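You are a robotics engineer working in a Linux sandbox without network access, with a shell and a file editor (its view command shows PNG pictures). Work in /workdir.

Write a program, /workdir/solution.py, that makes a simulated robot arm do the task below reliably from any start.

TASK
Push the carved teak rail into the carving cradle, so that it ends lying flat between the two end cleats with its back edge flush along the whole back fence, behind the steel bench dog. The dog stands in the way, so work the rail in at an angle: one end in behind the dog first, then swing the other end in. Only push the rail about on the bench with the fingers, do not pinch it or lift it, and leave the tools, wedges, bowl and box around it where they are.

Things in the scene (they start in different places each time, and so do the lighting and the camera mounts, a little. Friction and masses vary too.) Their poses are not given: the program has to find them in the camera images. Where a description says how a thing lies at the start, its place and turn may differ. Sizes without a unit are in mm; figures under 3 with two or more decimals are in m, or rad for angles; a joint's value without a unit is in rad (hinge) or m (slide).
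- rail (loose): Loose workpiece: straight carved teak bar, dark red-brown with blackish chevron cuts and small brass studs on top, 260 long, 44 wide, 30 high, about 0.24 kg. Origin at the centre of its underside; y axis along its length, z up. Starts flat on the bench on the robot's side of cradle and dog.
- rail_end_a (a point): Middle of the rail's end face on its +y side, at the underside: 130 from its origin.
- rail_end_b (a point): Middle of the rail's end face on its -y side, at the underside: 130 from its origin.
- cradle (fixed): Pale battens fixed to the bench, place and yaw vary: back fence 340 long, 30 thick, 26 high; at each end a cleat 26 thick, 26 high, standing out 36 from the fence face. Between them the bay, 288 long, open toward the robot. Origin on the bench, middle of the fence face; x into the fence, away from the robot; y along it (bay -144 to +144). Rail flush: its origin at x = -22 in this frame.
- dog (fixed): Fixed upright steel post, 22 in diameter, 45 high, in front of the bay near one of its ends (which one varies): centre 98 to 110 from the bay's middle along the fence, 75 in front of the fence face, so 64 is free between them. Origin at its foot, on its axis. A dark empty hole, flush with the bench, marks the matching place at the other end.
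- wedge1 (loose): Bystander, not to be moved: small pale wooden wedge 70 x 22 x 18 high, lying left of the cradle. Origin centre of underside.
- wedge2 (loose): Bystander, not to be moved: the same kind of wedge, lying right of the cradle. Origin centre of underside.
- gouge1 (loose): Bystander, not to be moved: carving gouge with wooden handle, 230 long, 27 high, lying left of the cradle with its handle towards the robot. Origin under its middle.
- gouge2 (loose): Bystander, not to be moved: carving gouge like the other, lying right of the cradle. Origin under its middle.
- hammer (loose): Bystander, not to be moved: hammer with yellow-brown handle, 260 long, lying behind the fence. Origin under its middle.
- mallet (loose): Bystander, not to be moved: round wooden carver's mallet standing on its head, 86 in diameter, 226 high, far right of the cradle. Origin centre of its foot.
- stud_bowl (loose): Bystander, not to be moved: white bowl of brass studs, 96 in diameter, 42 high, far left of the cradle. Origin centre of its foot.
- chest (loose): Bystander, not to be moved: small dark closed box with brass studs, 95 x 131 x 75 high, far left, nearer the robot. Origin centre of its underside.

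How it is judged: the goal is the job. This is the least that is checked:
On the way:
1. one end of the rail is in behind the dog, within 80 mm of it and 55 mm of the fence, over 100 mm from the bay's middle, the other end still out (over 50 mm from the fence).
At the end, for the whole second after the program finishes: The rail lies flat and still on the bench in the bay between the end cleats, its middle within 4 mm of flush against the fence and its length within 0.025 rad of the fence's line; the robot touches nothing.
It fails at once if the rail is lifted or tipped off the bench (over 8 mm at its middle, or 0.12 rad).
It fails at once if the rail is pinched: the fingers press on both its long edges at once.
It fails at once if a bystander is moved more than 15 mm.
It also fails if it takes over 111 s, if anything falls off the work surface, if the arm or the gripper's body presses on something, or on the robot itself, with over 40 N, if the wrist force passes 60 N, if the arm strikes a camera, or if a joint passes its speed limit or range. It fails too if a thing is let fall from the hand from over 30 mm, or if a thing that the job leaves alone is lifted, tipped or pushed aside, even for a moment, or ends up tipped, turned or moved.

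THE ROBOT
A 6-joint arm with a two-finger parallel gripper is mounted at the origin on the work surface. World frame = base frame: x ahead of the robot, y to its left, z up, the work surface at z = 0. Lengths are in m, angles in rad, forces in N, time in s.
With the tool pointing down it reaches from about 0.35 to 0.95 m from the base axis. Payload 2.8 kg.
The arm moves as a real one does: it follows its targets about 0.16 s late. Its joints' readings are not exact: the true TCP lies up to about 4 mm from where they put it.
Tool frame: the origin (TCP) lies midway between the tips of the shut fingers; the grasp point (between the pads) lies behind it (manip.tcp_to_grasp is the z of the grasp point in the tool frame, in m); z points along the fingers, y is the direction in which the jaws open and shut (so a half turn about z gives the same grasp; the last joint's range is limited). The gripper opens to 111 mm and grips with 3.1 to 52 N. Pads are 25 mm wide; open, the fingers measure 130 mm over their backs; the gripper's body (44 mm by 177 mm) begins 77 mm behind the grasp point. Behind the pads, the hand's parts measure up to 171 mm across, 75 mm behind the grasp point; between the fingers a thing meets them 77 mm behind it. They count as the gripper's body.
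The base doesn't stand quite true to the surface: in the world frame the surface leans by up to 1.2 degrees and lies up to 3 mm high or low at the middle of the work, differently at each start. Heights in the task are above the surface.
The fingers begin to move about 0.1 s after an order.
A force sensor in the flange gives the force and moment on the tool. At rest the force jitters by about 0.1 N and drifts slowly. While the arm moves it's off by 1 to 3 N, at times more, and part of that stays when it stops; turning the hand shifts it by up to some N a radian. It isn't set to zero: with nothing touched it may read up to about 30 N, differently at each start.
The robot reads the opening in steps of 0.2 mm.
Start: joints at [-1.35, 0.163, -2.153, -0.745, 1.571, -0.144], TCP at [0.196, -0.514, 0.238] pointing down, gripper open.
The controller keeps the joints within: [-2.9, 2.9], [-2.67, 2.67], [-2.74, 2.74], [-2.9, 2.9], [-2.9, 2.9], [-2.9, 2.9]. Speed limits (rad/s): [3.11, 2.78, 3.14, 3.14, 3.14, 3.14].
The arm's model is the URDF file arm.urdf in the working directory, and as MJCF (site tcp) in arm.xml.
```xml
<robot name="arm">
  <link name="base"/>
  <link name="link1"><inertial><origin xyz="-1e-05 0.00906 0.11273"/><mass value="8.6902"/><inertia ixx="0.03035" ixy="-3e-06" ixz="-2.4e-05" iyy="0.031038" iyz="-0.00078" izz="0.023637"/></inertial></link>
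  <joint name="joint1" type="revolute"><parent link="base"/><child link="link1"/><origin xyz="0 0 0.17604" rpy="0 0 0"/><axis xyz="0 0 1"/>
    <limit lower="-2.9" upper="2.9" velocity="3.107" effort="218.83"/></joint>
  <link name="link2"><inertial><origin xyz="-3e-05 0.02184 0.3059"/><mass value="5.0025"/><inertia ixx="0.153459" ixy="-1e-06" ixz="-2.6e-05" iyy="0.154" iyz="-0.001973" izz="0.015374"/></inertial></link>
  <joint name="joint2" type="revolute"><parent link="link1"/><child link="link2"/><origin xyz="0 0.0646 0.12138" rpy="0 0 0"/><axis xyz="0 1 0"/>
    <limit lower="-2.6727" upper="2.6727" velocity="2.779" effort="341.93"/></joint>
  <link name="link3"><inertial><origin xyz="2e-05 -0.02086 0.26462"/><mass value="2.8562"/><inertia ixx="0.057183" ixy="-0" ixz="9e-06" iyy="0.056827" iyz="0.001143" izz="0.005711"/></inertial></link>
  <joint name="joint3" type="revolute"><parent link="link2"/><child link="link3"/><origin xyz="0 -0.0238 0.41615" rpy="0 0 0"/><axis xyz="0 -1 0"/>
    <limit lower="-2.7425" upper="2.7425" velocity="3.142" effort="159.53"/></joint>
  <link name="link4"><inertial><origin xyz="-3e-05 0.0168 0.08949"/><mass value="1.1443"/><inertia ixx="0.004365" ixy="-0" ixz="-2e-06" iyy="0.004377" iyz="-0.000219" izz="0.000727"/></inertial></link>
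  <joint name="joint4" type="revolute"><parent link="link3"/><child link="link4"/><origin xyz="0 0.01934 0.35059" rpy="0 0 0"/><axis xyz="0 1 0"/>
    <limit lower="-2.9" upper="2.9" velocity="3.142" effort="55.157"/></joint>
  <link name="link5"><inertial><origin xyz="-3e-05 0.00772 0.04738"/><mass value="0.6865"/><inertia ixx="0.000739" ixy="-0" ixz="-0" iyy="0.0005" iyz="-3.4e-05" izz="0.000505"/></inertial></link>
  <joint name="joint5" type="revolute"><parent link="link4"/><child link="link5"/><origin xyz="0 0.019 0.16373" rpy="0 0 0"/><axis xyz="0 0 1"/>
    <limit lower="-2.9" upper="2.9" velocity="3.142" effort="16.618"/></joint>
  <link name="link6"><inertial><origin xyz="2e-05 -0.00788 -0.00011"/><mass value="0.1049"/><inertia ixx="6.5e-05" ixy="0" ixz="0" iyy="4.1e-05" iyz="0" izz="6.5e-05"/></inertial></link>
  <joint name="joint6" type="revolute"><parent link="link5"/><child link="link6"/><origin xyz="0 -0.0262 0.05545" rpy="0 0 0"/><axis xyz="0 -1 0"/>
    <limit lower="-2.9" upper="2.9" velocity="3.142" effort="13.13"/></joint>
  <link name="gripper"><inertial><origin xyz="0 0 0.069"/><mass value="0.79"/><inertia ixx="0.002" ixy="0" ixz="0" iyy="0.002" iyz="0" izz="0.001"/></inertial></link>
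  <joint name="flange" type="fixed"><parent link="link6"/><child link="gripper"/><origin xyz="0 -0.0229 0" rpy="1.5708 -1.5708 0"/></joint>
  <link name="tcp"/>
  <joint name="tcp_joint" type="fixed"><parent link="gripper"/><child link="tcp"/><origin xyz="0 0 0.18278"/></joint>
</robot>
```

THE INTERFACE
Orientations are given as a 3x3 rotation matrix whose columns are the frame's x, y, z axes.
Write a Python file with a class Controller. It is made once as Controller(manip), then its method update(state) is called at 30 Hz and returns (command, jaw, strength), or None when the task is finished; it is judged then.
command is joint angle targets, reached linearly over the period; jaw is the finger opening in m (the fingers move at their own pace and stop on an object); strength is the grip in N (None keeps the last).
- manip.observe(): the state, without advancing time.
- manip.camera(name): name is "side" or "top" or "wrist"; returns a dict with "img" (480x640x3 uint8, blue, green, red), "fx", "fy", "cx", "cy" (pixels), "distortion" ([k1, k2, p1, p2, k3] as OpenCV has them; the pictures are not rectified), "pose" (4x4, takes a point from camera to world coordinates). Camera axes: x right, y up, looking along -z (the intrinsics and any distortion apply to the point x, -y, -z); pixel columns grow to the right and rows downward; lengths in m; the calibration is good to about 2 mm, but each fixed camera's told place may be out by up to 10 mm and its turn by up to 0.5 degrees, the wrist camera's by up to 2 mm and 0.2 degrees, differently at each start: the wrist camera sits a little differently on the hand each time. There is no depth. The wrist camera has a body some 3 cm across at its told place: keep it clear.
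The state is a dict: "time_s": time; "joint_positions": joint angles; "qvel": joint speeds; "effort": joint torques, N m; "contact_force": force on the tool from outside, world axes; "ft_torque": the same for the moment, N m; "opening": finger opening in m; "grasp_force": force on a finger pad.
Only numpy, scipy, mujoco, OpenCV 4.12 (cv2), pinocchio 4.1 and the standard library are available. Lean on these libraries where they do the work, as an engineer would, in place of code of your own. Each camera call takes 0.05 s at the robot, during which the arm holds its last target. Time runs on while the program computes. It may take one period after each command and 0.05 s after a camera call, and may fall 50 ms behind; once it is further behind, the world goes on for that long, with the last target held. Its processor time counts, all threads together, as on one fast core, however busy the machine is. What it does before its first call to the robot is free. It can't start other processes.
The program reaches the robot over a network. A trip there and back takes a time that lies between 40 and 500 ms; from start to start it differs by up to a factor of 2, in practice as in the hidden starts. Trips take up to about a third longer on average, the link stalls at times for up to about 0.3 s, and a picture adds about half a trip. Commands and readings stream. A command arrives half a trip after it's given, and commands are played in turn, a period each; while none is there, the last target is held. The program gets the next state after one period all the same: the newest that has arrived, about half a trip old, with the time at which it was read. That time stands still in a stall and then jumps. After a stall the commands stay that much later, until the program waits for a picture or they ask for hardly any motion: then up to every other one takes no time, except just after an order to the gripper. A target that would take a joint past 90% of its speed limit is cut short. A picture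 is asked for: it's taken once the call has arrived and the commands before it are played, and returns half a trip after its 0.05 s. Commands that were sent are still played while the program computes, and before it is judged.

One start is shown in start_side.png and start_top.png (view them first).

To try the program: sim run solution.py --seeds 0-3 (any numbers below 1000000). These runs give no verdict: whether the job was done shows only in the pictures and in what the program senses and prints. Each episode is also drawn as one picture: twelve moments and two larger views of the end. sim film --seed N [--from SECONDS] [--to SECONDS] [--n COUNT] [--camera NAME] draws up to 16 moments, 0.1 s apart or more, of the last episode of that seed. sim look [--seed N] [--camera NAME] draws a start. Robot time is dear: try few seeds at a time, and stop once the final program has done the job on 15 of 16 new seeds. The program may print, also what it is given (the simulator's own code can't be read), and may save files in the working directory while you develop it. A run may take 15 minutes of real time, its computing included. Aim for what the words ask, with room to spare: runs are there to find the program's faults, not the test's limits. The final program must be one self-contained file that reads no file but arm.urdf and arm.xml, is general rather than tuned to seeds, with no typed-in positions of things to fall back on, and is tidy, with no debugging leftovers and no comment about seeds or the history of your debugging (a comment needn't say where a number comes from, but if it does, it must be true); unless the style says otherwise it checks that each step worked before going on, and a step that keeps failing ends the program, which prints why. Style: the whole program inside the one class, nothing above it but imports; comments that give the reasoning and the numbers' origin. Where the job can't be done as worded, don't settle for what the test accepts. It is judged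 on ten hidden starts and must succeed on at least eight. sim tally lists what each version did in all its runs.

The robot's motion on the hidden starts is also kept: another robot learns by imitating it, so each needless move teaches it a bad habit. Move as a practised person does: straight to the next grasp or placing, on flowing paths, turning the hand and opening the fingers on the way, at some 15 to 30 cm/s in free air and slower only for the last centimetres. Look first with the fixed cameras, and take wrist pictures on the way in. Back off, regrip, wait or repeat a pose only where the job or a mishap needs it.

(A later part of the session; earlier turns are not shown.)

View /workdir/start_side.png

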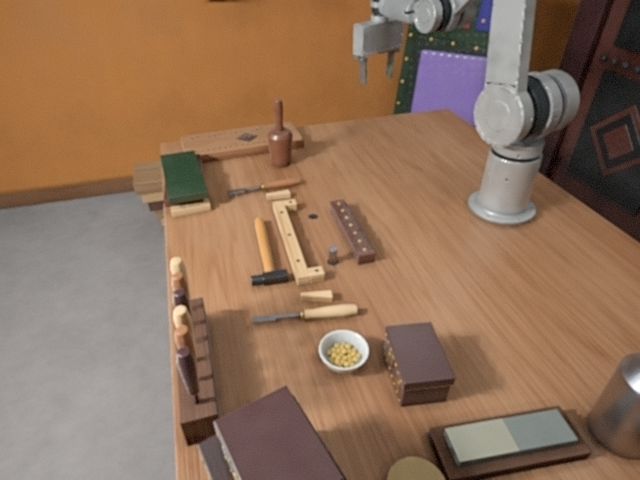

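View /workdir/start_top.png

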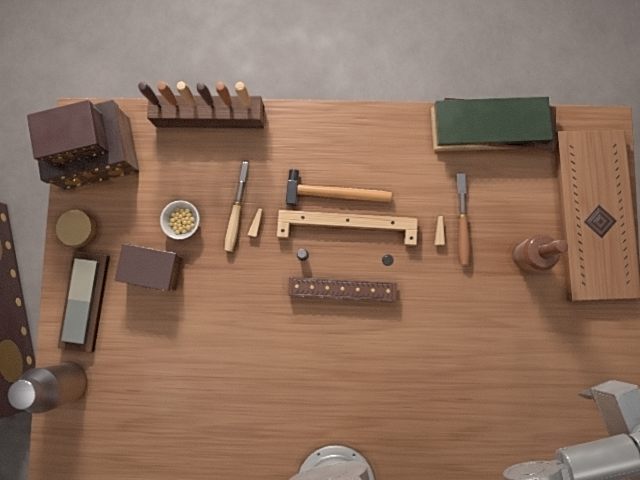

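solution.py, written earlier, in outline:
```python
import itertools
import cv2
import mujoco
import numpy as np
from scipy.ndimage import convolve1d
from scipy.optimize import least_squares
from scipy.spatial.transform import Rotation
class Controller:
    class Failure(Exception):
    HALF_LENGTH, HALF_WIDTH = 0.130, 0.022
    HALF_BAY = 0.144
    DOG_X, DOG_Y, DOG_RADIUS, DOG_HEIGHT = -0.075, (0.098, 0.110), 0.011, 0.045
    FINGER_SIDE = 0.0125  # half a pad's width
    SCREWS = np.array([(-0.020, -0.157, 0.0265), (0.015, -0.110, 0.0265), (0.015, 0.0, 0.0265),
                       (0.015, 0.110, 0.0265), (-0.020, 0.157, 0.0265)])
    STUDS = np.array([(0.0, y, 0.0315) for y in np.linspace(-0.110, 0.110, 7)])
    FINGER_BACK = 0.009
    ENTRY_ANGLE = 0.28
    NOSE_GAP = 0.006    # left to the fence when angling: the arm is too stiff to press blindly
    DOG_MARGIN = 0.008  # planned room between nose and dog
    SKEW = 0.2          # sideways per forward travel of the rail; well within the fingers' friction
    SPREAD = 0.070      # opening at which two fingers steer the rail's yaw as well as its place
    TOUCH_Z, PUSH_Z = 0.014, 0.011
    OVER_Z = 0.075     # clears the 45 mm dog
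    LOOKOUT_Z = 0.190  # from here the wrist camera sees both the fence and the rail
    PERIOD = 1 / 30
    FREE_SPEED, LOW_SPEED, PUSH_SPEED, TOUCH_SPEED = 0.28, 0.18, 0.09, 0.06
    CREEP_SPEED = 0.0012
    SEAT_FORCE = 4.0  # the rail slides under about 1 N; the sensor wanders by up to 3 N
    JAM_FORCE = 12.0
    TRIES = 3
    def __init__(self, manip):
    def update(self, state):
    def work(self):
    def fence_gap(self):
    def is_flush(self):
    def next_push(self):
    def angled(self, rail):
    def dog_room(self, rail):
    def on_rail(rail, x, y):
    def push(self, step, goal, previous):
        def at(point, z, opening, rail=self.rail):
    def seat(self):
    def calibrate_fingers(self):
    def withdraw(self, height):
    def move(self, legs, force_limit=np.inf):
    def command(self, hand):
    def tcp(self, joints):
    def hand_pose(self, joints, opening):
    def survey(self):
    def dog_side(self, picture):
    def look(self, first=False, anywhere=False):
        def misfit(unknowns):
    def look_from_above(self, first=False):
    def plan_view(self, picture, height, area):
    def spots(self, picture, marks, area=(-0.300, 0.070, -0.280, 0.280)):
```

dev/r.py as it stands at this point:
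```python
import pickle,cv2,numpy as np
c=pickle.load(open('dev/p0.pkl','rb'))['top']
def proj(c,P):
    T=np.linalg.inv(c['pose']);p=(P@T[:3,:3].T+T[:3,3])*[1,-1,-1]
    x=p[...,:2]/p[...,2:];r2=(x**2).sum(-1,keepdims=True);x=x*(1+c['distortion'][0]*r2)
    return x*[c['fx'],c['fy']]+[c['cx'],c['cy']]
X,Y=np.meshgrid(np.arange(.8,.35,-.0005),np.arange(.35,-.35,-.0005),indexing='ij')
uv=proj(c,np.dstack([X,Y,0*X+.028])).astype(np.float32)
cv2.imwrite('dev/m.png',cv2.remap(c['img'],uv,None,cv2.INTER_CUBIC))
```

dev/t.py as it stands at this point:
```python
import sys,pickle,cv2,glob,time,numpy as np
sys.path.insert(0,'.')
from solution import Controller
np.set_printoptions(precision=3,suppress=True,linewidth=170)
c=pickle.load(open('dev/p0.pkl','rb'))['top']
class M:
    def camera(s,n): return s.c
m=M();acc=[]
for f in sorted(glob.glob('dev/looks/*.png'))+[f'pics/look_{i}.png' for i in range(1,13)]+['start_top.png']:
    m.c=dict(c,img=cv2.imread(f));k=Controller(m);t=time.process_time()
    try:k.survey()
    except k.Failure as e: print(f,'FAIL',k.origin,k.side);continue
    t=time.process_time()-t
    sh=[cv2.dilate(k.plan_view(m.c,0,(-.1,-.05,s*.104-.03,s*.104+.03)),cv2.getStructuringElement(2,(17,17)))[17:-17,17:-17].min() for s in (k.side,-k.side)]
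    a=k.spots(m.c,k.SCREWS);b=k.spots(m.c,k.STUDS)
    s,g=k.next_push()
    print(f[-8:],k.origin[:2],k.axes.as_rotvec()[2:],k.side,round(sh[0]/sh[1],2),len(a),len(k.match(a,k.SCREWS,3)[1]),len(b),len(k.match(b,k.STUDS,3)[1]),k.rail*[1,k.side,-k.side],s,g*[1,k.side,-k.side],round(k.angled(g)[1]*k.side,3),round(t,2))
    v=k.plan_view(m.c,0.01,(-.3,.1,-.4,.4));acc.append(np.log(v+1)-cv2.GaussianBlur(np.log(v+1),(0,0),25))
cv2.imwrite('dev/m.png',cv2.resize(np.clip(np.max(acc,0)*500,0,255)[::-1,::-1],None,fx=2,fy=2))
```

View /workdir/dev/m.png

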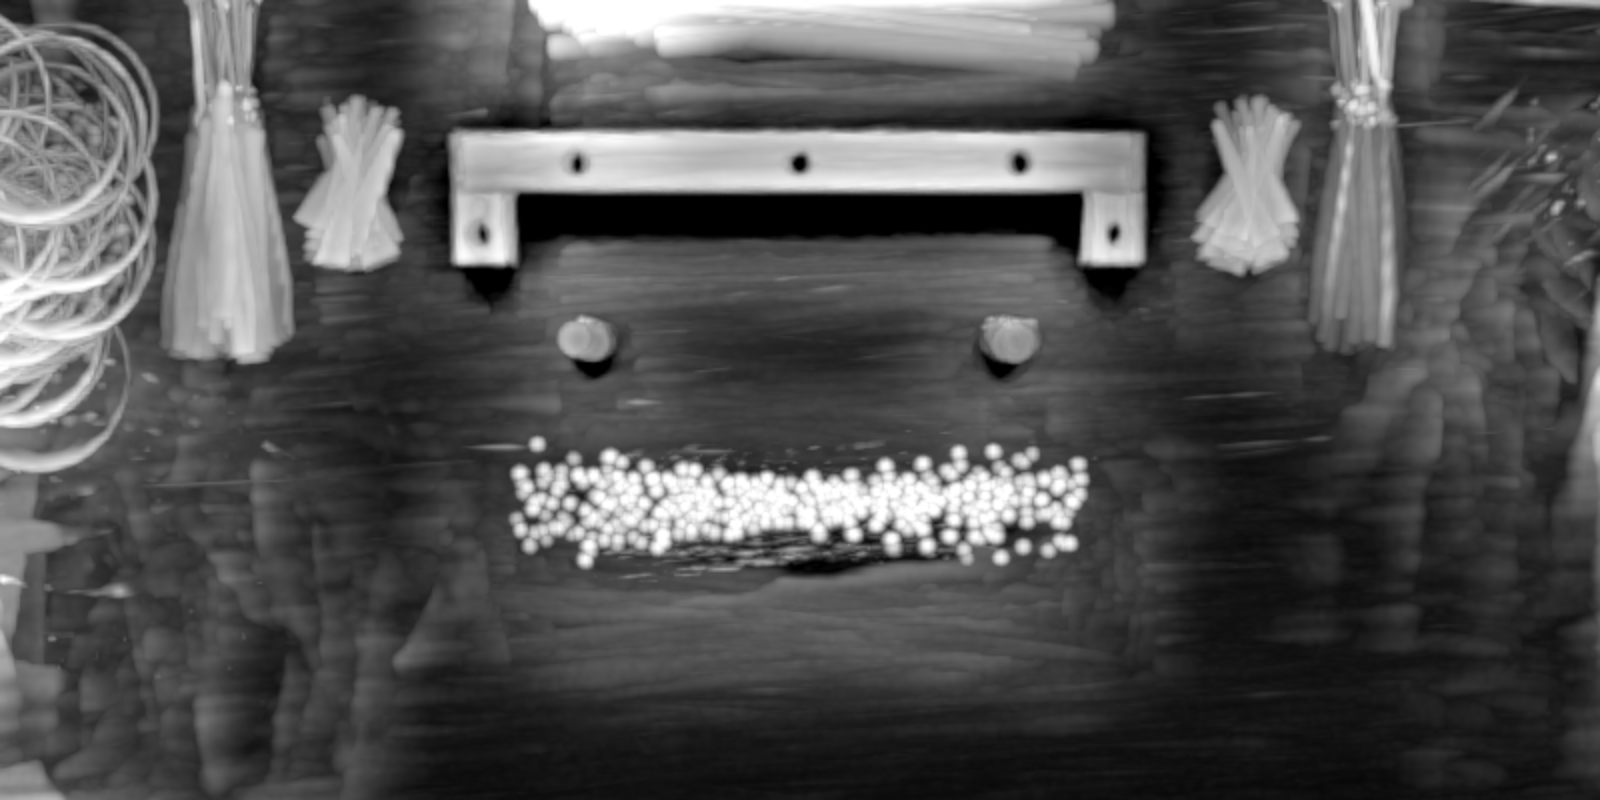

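```bash
cd /workdir; cat > dev/t2.py <<'E'
import sys,pickle,cv2,glob,time,numpy as np
sys.path.insert(0,'.')
from solution import Controller
c=pickle.load(open('dev/p0.pkl','rb'))['top']
class M:
    def camera(s,n): return s.c
m=M();acc=[]
for f in sorted(glob.glob('dev/looks/*.png'))+[f'pics/look_{i}.png' for i in range(1,13)]:
    im=cv2.imread(f);m.c=dict(c,img=im);k=Controller(m);k.survey()
    v=np.dstack([k.plan_view(dict(c,img=im[...,[i,i,i]]),0.08,(-.3,.1,-.55,-.1)) for i in range(3)]).clip(0,255).astype(np.uint8)
    k.side=1;r=k.angled(np.array([-.15,-.04,0]))
    p=np.array([k.on_rail(r,x,y) for x,y in[(-.022,-.065),(.022,-.065),(.022,-.242),(-.07,-.242),(-.07,-.065)]])
    cv2.polylines(v,[((p-[-.3,-.55])*1000)[:,::-1].astype(np.int32)],True,(0,255,0))
    v=v[::-1,::-1].copy();cv2.putText(v,f[-10:],(5,390),0,.6,(255,255,255));acc.append((k.origin[1],v))
acc.sort(key=lambda a:a[0]);ims=[a[1] for a in acc]
cv2.imwrite('dev/m.png',np.vstack([np.hstack(ims[i:i+4]) for i in range(0,12,4)]))
E
python dev/t2.py
cat > dev/wrap.txt <<'E'

import pickle,time
Base=Controller
class Controller(Base):
    def __init__(s,manip):
        np.set_printoptions(precision=1,suppress=True,linewidth=170)
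        s.pics=[];s.log=[];s.tag=''
        class W:
            observe=staticmethod(manip.observe)
            def camera(_,n):
                c=manip.camera(n);s.pics.append(dict(c,origin=s.origin,axes=s.axes.as_rotvec(),rail=s.rail));return c
        super().__init__(W())
    def match(s,spots,marks,*a,**k):
        r=Base.match(spots,marks,*a,**k);s.n=getattr(s,'n',[])[-1:]+[(len(spots),None if r is None else len(r[1]))];return r
    def look(s,*a,**k):
        g=s.rail.copy();o=s.origin;ax=s.axes;r=super().look(*a,**k)
        print(f"{s.state['time_s']:.1f}",s.tag,r,s.n,'rail',s.rail*1000,'err',(s.rail-g)*1000,'frame',(s.origin-o)*1000,(ax.inv()*s.axes).as_rotvec()*1000);return r
    def push(s,step,*a):
        s.tag=step;return (yield from super().push(step,*a))
    def seat(s):
        s.tag='seat';x=s.hand[0];r=yield from super().seat();s.tag='out';print('seat',r,'crept %.1f side %.1f'%((s.hand[0]-x)*1000,s.finger_side*1000));return r
    def update(s,st):
        r=super().update(st);s.log.append((s.tag,st,s.hand,s.origin,s.axes.as_rotvec()))
        if r is None:
            n='dev/logs/%d.pkl'%(s.pics[0]['fx']*1e4%1e5);pickle.dump((s.pics,s.log),open(n,'wb'));print(n,'side',s.side,'t1 %.2f'%s.log[1][1]['time_s'],s.origin*1000)
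        return r
E
mkdir -p dev/logs; cat solution.py dev/wrap.txt > dev/dbg.py; sim run dev/dbg.py --seeds 1
```

View /workdir/dev/m.png

```text
seed 1: ran (17.62 s)
  peaks (forces smoothed over 0.04 s; joint_speed as a share of its limit): {'wrist_N': 20.16, 'joint_speed': 0.24}
  printed:
    3.0  False [(7, 7), (2, None)] rail [-153.1  -11.4  -69.2] err [0. 0. 0.] frame [0. 0. 0.] [0. 0. 0.]
    3.8  True [(5, 5), (8, 7)] rail [-154.1  -10.5  -72.3] err [-1.   0.9 -3.1] frame [  9.3 -16.1   0.6] [-2.9  9.6  3.4]
    6.0 clear True [(3, None), (3, 3)] rail [-156.4  -31.1  -68.4] err [-0.3  5.3  3.9] frame [-0. -0. -0.] [-0. -0. -0.]
    9.1 angle True [(2, None), (5, 5)] rail [ -66.5  -62.  -275.1] err [-3.4 -1.2  4.9] frame [-0.  -0.  -0.7] [ 0.  -0.1  0. ]
    12.4 slide True [(4, 2), (2, 2)] rail [ -52.6    0.6 -207.1] err [-3.9 -0.5 67.9] frame [-1.   0.7 -0.5] [ 0.  -0.1 -0.6]
    seat True crept 0.2 side 9.9
    15.9 out True [(3, 3), (6, 6)] rail [-21.9   3.6  -0.1] err [ 0.1  3.1 -0.1] frame [ 0.2 -0.4  0.3] [-0.5 -0.   0.4]
    Rail seated: gap to the fence -0.1 mm, yaw -0.0001 rad, 3.6 mm off centre.
    dev/logs/12906.pkl side 1 t1 0.26 [656.2  53.8  -0.4]
seed 1 drawn, picture: /workdir/pics/film_3_1.png
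1 run
```

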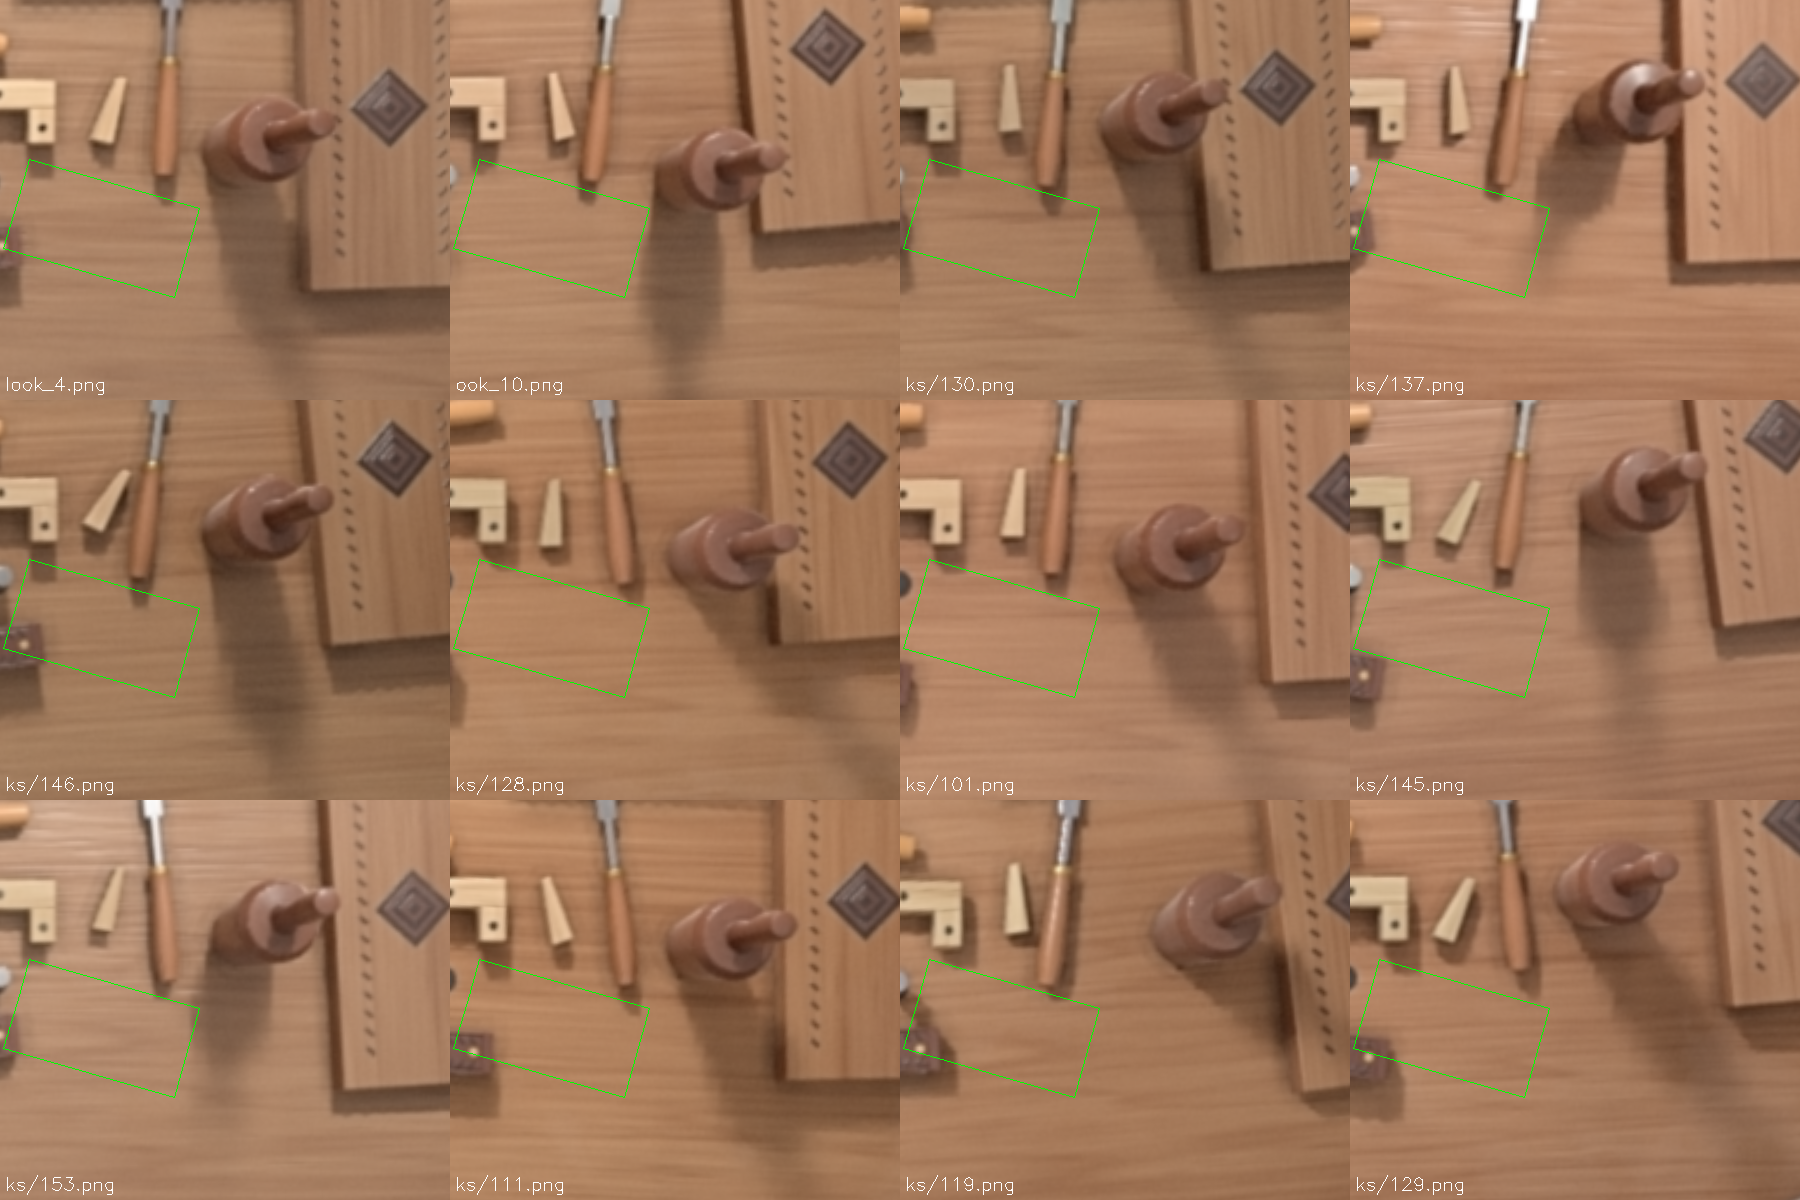

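```bash
cd /workdir; cat > dev/v.py <<'E'
import sys,pickle,cv2,numpy as np
sys.path.insert(0,'.')
from solution import *
np.set_printoptions(precision=1,suppress=True,linewidth=170)
P,L=pickle.load(open(f'dev/logs/{sys.argv[1]}.pkl','rb'))
ims=[c['img'] for c in P[1:]];ims+=[ims[0]*0]*(-len(ims)%3)
cv2.imwrite('dev/m.png',np.vstack([np.hstack(ims[i:i+3]) for i in range(0,len(ims),3)]))
k=Controller(None);f0=L[0][1]['contact_force']
if len(sys.argv)>2:
  for t,st,h,o,a in L[::int(sys.argv[2])]:
    if t and (len(sys.argv)<4 or t in sys.argv[3]):
        k.origin=o;k.axes=Rotation.from_rotvec(a);print(t,'%.2f'%st['time_s'],h*1000,k.hand_pose(st['joint_positions'],st['opening'])*1000,k.axes.inv().apply(st['contact_force']-f0))
E
python dev/v.py 12906 3
```

View /workdir/dev/m.png

View /workdir/pics/film_3_1.png

```text
clear 3.75 [-104.6   16.8  218.4   -3.4    0. ] [-113.5   16.8  190.2   -3.5    0.5] [ 2.3  4.3 -1.4]
clear 4.17 [-105.4   19.5  215.3   -4.9    0. ] [-105.    16.8  216.9   -2.2    0.5] [ 1.8  4.3 -0.4]
clear 4.28 [-108.6   30.   203.3  -10.7    0. ] [-105.    16.8  216.9   -2.6    0.5] [ 1.7  4.3 -0.7]
clear 4.38 [-113.8   46.9  184.1  -19.9    0. ] [-105.    17.1  216.9   -3.2    0.5] [ 1.8  4.3 -0.4]
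clear 4.48 [-119.3   64.9  163.4  -29.9    0. ] [-104.9   18.6  217.1   -5.1    0.5] [ 1.6  3.6 -0.1]
clear 4.58 [-124.9   83.   142.7  -39.8    0. ] [-103.6   23.7  217.    -9.9    0.5] [3.1 3.1 2.3]
clear 4.67 [-130.4  101.   122.   -49.7    0. ] [-106.    36.1  205.4  -17.     0.5] [2.1 2.4 0.4]
clear 4.78 [-136.   118.9  101.4  -59.6    0. ] [-111.2   52.6  185.3  -25.4    0.5] [2.  3.5 0.7]
clear 4.88 [-140.6  133.9   81.2  -67.8    0. ] [-116.5   70.5  163.8  -34.3    0.5] [2.4 4.  0.7]
clear 4.97 [-142.7  141.    62.1  -71.7    0. ] [-121.8   88.6  142.8  -43.8    0.5] [1.3 3.4 1. ]
clear 5.08 [-143.1  142.1   44.   -72.3    0. ] [-127.   106.6  122.   -53.5    0.5] [1.1 4.4 0.1]
clear 5.17 [-143.1  141.7   27.2  -72.3    0. ] [-132.   123.4  101.2  -61.5    0.5] [1.3 3.6 0.3]
clear 5.28 [-143.3  139.2   16.8  -72.3    0. ] [-135.9  136.1   79.3  -66.2    0.5] [ 1.   4.1 -0.6]
clear 5.38 [-143.7  134.    14.   -72.3    0. ] [-137.4  140.9   61.8  -68.3    0.5] [ 1.3  4.  -1.1]
clear 5.47 [-144.2  127.3   13.7  -72.3    0. ] [-138.6  142.2   43.3  -69.8    0.5] [ 1.7  4.2 -0.2]
clear 5.58 [-144.7  119.1   12.9  -72.3    0. ] [-141.   142.    27.2  -69.9    0.5] [ 2.4  3.8 -0.5]
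clear 5.67 [-145.4  110.6   12.   -72.3    0. ] [-142.   141.2   18.5  -65.9    0.5] [ 2.3  5.1 -0.4]
clear 5.78 [-145.8  104.5   11.3  -72.3    0. ] [-142.   135.5   16.6  -65.5    0.5] [ 1.5  5.  -0.2]
clear 5.88 [-146.   102.4   11.   -72.3    0. ] [-142.2  126.7   16.6  -68.1    0.5] [1.5 4.2 0.1]
angle 5.98 [-146.   102.3   11.   -72.3    0. ] [-143.   116.5   15.4  -70.7    0.5] [0.6 3.9 0.5]
angle 6.40 [-147.5  104.3   11.5  -71.6    0. ] [-145.8  102.3   11.2  -72.4    0.5] [1.7 4.6 0.4]
angle 6.49 [-154.8  110.4   12.8  -69.9    0. ] [-145.8  102.3   11.2  -72.2    0.5] [ 1.6  4.6 -0.1]
angle 6.59 [-169.   116.1   13.8  -68.6    0. ] [-145.9  102.4   11.2  -72.     0.5] [ 2.   4.6 -0. ]
angle 6.69 [-184.5  116.4   14.   -68.4    0. ] [-146.7  102.3   11.1  -72.2    0.5] [2.1 4.5 0.8]
angle 6.79 [-193.7  108.1   14.   -68.4    1.2] [-151.2  103.4   10.4  -76.6    0.5] [ 2.7  3.4 -0.6]
angle 6.89 [-196.5   92.1   14.   -68.4    6.5] [-162.3  109.     9.6  -74.9    0.5] [ 2.3  3.3 -0.5]
angle 7.00 [-197.8   74.1   14.   -68.4   16.1] [-177.6  113.2   10.3  -70.7    0.5] [ 1.6  4.4 -0. ]
angle 7.09 [-199.    56.2   14.   -68.4   26.8] [-188.7  112.5   11.1  -68.2    0.7] [ 1.3  5.1 -0.1]
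angle 7.19 [-200.2   38.2   14.   -68.4   37.6] [-195.1  103.9   12.4  -61.7    3.6] [ 0.9  5.4 -0.2]
angle 7.29 [-201.4   20.3   14.   -68.4   48.3] [-196.9   87.9   13.6  -63.3   10.8] [ 1.7  3.1 -0.2]
angle 7.39 [-202.5    2.7   14.   -68.4   58.9] [-197.8   70.1   14.5  -64.9   20.6] [ 1.2  3.5 -0.3]
angle 7.49 [-201.8  -10.6   14.   -68.4   66.8] [-198.7   52.2   15.3  -65.4   31.2] [1.9 3.9 0.7]
angle 7.59 [-197.8  -15.9   14.   -68.4   69.8] [-199.5   34.3   15.8  -65.6   42. ] [ 1.4  4.  -0.4]
angle 7.69 [-191.6  -16.9   14.   -71.2   70. ] [-200.4   16.5   16.1  -65.9   52.8] [1.4 3.3 0. ]
angle 7.79 [-184.   -18.3   13.8  -82.2   70. ] [-201.2    0.8   15.8  -67.4   62.6] [1.1 3.  0.7]
angle 7.90 [-175.5  -20.2   13.6 -100.    70. ] [-201.2  -10.    15.6  -69.3   68.6] [1.  3.6 0.4]
angle 8.00 [-166.7  -22.3   13.3 -119.1   70. ] [-196.9  -14.1   13.9  -71.1   69.8] [1.3 4.3 0.6]
angle 8.09 [-157.9  -24.4   13.  -138.2   70. ] [-190.5  -16.    12.6  -73.    70.1] [-0.6  4.3  2. ]
angle 8.20 [-149.2  -26.5   12.7 -157.2   70. ] [-182.   -18.    11.3  -89.1   70.1] [ 1.2  5.2 -0.1]
angle 8.30 [-140.4  -28.5   12.5 -176.3   70. ] [-173.2  -20.2   11.  -107.1   70.1] [0.6 4.6 0.2]
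angle 8.39 [-131.7  -30.6   12.2 -195.4   70. ] [-164.6  -22.6   11.7 -124.6   70.1] [ 1.2  3.8 -0.1]
angle 8.50 [-122.9  -32.7   11.9 -214.5   70. ] [-154.5  -25.    12.4 -145.6   70.1] [ 1.7  3.9 -0.5]
angle 8.59 [-114.2  -34.7   11.7 -233.6   70. ] [-146.1  -27.1   12.7 -163.3   70.1] [ 1.1  4.4 -0.8]
angle 8.69 [-105.4  -36.8   11.4 -252.7   70. ] [-136.9  -29.4   13.4 -182.6   70.1] [ 0.9  3.6 -1.1]
angle 8.79 [ -97.8  -38.6   11.2 -269.3   70. ] [-127.4  -31.7   14.6 -202.1   70.1] [ 1.5  3.8 -0.6]
angle 8.89 [ -93.7  -39.6   11.  -278.2   70. ] [-118.   -34.    15.4 -221.4   70.1] [ 0.9  3.  -0.5]
angle 8.99 [ -92.9  -39.8   11.  -280.    70. ] [-109.7  -36.    14.3 -240.6   70.1] [1.1 3.6 0.4]
slide 9.42 [ -93.   -39.8   11.7 -280.    69.7] [ -93.3  -40.1   11.7 -279.9   70.1] [1.1 3.8 0.2]
slide 9.52 [ -93.8  -40.3   11.8 -279.8   66.5] [ -93.2  -40.1   11.7 -280.4   70.1] [ 1.2  3.7 -0.1]
slide 9.62 [ -96.   -41.5   12.1 -279.1   57.7] [ -93.1  -40.1   11.7 -280.6   70.1] [ 1.3  3.8 -0.3]
slide 9.72 [ -99.   -43.1   12.5 -278.3   46. ] [ -93.1  -40.1   11.7 -280.7   69.8] [1.3 3.4 0.1]
slide 9.82 [-102.   -44.8   12.9 -277.5   34. ] [ -93.1  -40.1   11.7 -280.7   68.2] [1.2 3.7 0. ]
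slide 9.92 [-105.1  -46.5   13.3 -276.6   22. ] [ -93.1  -40.3   11.7 -280.7   62.6] [ 0.9  3.6 -0. ]
slide 10.02 [-108.2  -48.9   13.6 -275.8   10.5] [ -95.8  -41.4   10.6 -278.6   52.8] [ 2.2  3.8 -0.3]
slide 10.12 [-111.9  -55.9   13.9 -275.3    2.7] [-100.4  -43.1    9.5 -278.    41. ] [2.1 3.1 0.2]
slide 10.22 [-116.4  -70.    14.  -275.1    0.2] [-104.2  -44.9    9.4 -277.4   29.3] [ 2.5  2.9 -0.3]
slide 10.32 [-121.2  -87.1   14.  -275.1    0. ] [-106.8  -47.1   11.2 -276.4   17.3] [2.5 3.  0.1]
slide 10.43 [-126.1 -104.4   14.  -275.1    0. ] [-109.9  -52.2   13.  -274.4    6.2] [2.1 4.1 0.5]
slide 10.52 [-131.  -121.7   14.  -275.1    0. ] [-113.3  -61.4   13.7 -273.2    1.4] [ 2.3  2.9 -0.2]
slide 10.62 [-135.9 -139.1   14.  -275.1    0. ] [-117.9  -76.4   13.9 -273.9    0.5] [ 2.9  3.5 -0.5]
slide 10.72 [-140.8 -156.4   14.  -275.1    0. ] [-122.8  -93.4   13.8 -275.3    0.5] [1.4 3.  0.4]
slide 10.82 [-145.6 -173.7   14.  -275.1    0. ] [-128.2 -112.1   13.7 -275.9    0.5] [1.3 4.8 0.3]
slide 10.92 [-147.1 -189.1   14.  -275.1    0. ] [-132.7 -127.9   13.7 -276.     0.5] [2.4 3.9 0.4]
slide 11.02 [-139.2 -199.2   14.  -275.1    0. ] [-137.8 -145.2   13.7 -276.1    0.5] [1.6 3.3 0.3]
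slide 11.12 [-123.9 -204.6   14.  -275.1    0. ] [-143.9 -163.5   13.6 -276.3    0.5] [ 2.2  3.4 -0.3]
slide 11.22 [-111.7 -206.    14.  -275.1    0. ] [-147.9 -177.9   14.  -277.1    0.5] [1.3 3.8 0.9]
slide 11.32 [-106.4 -202.6   14.  -275.1    0. ] [-144.3 -192.    15.4 -278.6    0.5] [1.1 4.8 0.2]
slide 11.42 [-104.4 -196.5   13.9 -275.1    0. ] [-132.  -201.8   18.6 -278.7    0.5] [ 2.4  3.8 -0.6]
slide 11.52 [-102.3 -188.9   13.7 -275.1    0. ] [-120.  -208.9   19.6 -278.8    0.5] [2.2 2.1 0.1]
slide 11.62 [ -99.9 -180.4   13.3 -275.1    0. ] [-112.2 -210.    18.5 -282.8    0.5] [ 1.   2.5 -0.2]
slide 11.72 [ -97.4 -171.7   12.9 -275.1    0. ] [-107.8 -204.1   16.4 -280.8    0.5] [1.9 1.9 0.2]
slide 11.82 [ -95.  -163.1   12.4 -275.1    0. ] [-104.9 -195.8   15.  -278.3    0.5] [2.6 2.8 0.7]
slide 11.93 [ -92.5 -154.4   12.  -275.1    0. ] [-101.6 -186.2   14.2 -276.3    0.5] [1.8 2.3 1.2]
slide 12.02 [ -90.1 -145.8   11.6 -275.1    0. ] [ -99.  -177.9   13.5 -275.3    0.5] [2.7 1.6 0.6]
slide 12.12 [ -87.9 -138.    11.3 -275.1    0. ] [ -96.4 -169.1   12.8 -274.9    0.5] [2.1 2.8 0.4]
slide 12.22 [ -86.7 -133.6   11.  -275.1    0. ] [ -93.8 -159.6   11.9 -274.7    0.5] [1.3 2.8 1.8]
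slide 12.32 [ -86.4 -132.7   11.  -275.1    0. ] [ -91.1 -151.8   11.8 -274.8    0.5] [ 1.7  2.2 -0.6]
swing 12.74 [ -85.6 -133.8   11.6 -272.3    0. ] [ -84.6 -134.5   12.1 -274.2    0.5] [1.6 2.1 1.2]
swing 12.84 [ -88.3 -135.8   12.4 -251.7    0. ] [ -85.2 -134.    11.7 -274.6    0.5] [2.2 2.8 0.3]
swing 12.94 [ -98.  -137.9   13.5 -220.6    0. ] [ -85.4 -133.9   11.6 -274.8    0.5] [2.1 2.5 0.6]
swing 13.04 [-113.  -136.2   14.  -207.5    0. ] [ -85.5 -133.8   11.5 -274.7    0.5] [2.1 2.6 0.8]
swing 13.14 [-122.8 -128.    14.  -207.1    0.5] [ -86.8 -133.2   11.1 -260.1    0.5] [2.7 3.1 1.1]
swing 13.24 [-123.2 -113.3   14.  -207.1    4.7] [ -93.3 -131.7    9.  -231.8    0.5] [3.6 3.6 0. ]
swing 13.34 [-119.7  -95.9   14.  -207.1   14.1] [-105.4 -131.1    8.  -212.8    0.5] [ 2.8  2.9 -0.4]
swing 13.44 [-116.1  -78.5   14.  -207.1   26. ] [-117.1 -127.7    8.8 -207.2    0.5] [ 0.9  3.2 -0.4]
swing 13.54 [-112.4  -61.    14.  -207.1   38. ] [-123.4 -121.8    9.9 -210.     2.4] [1.1 2.6 0. ]
swing 13.64 [-108.7  -43.6   14.  -207.1   50. ] [-122.3 -108.3   11.6 -211.3    8.9] [ 2.   2.9 -0.6]
swing 13.74 [-104.9  -27.4   14.  -207.1   61.2] [-118.5  -90.7   12.8 -208.8   19. ] [2.6 2.6 0.8]
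swing 13.84 [-100.3  -17.8   14.  -207.1   68.1] [-115.1  -72.7   13.  -207.3   30.7] [ 2.1  3.1 -1.1]
swing 13.94 [ -94.7  -16.2   14.  -205.9   70. ] [-112.5  -55.    13.1 -206.8   42.7] [ 1.9  3.5 -0.1]
swing 14.04 [ -88.1  -17.6   13.8 -190.1   70. ] [-110.2  -37.7   13.3 -206.3   54.7] [1.6 3.2 0.3]
swing 14.14 [ -80.1  -19.3   13.1 -147.7   70. ] [-105.1  -24.5   14.2 -205.1   64.6] [1.6 4.1 0.2]
swing 14.24 [-71.5 -21.3  12.3 -90.7  70. ] [ -98.5  -18.1   15.4 -203.5   68.9] [1.6 4.  0.7]
swing 14.34 [-63.5 -23.1  11.5 -37.9  70. ] [ -91.2  -17.5   17.  -199.4   69.8] [0.4 4.1 0.7]
swing 14.44 [-58.4 -24.2  11.1  -7.2  70. ] [ -83.8  -18.9   16.7 -170.8   70.1] [ 0.6  4.1 -0.4]
swing 14.54 [-56.5 -24.4  11.   -0.1  70. ] [ -76.   -20.5   15.3 -125.7   70.1] [1.2 4.4 0.6]
swing 14.64 [-55.5 -24.4  11.    0.   70. ] [-67.9 -22.1  14.3 -75.1  70.1] [1.2 4.3 1.2]
swing 14.75 [-55.  -24.4  11.    0.   70. ] [-60.9 -23.5  13.5 -32.5  70.1] [1.7 3.7 0. ]
swing 14.85 [-54.9 -24.4  11.    0.   70. ] [-57.5 -24.2  12.8 -12.   70.1] [1.1 4.5 1.1]
seat 14.94 [-54.8 -24.4  11.    0.   70. ] [-56.1 -24.4  12.1  -4.8  70.1] [0.4 4.3 0.6]
out 15.04 [-54.7 -24.4  11.    0.   70. ] [-55.5 -24.6  11.6  -1.4  70.1] [-6.1  4.4  7.6]
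out 15.14 [-55.6 -24.4  11.    0.   70. ] [-55.5 -24.6  11.4  -1.1  70.1] [-10.    4.6  11.7]
out 15.25 [-59.  -24.4  11.4   0.   70. ] [-55.5 -24.6  11.4  -1.1  70.1] [-11.7   5.1  12.8]
out 15.34 [-63.  -24.4  16.3   0.   70. ] [-55.5 -24.6  11.3  -0.8  70.1] [-12.6   5.2  14. ]
out 15.44 [-64.6 -24.4  29.4   0.   70. ] [-55.5 -24.6  11.3  -0.8  70.1] [-12.7   5.   14.7]
out 15.54 [-64.7 -24.4  47.    0.   70. ] [-55.5 -24.6  11.3  -0.4  70.1] [-6.3  4.2  8.4]
out 15.64 [-64.7 -24.4  63.3   0.   70. ] [-59.3 -23.8  10.    0.9  70.1] [ 1.4  3.9 -1.2]
out 15.74 [-64.7 -24.4  72.8   0.   70. ] [-63.2 -23.   16.7   1.9  70.1] [ 1.4  5.2 -1.7]
out 15.84 [-64.7 -24.4  75.    0.   70. ] [-63.8 -23.   32.3   2.1  70.1] [ 1.4  3.5 -0.8]
```

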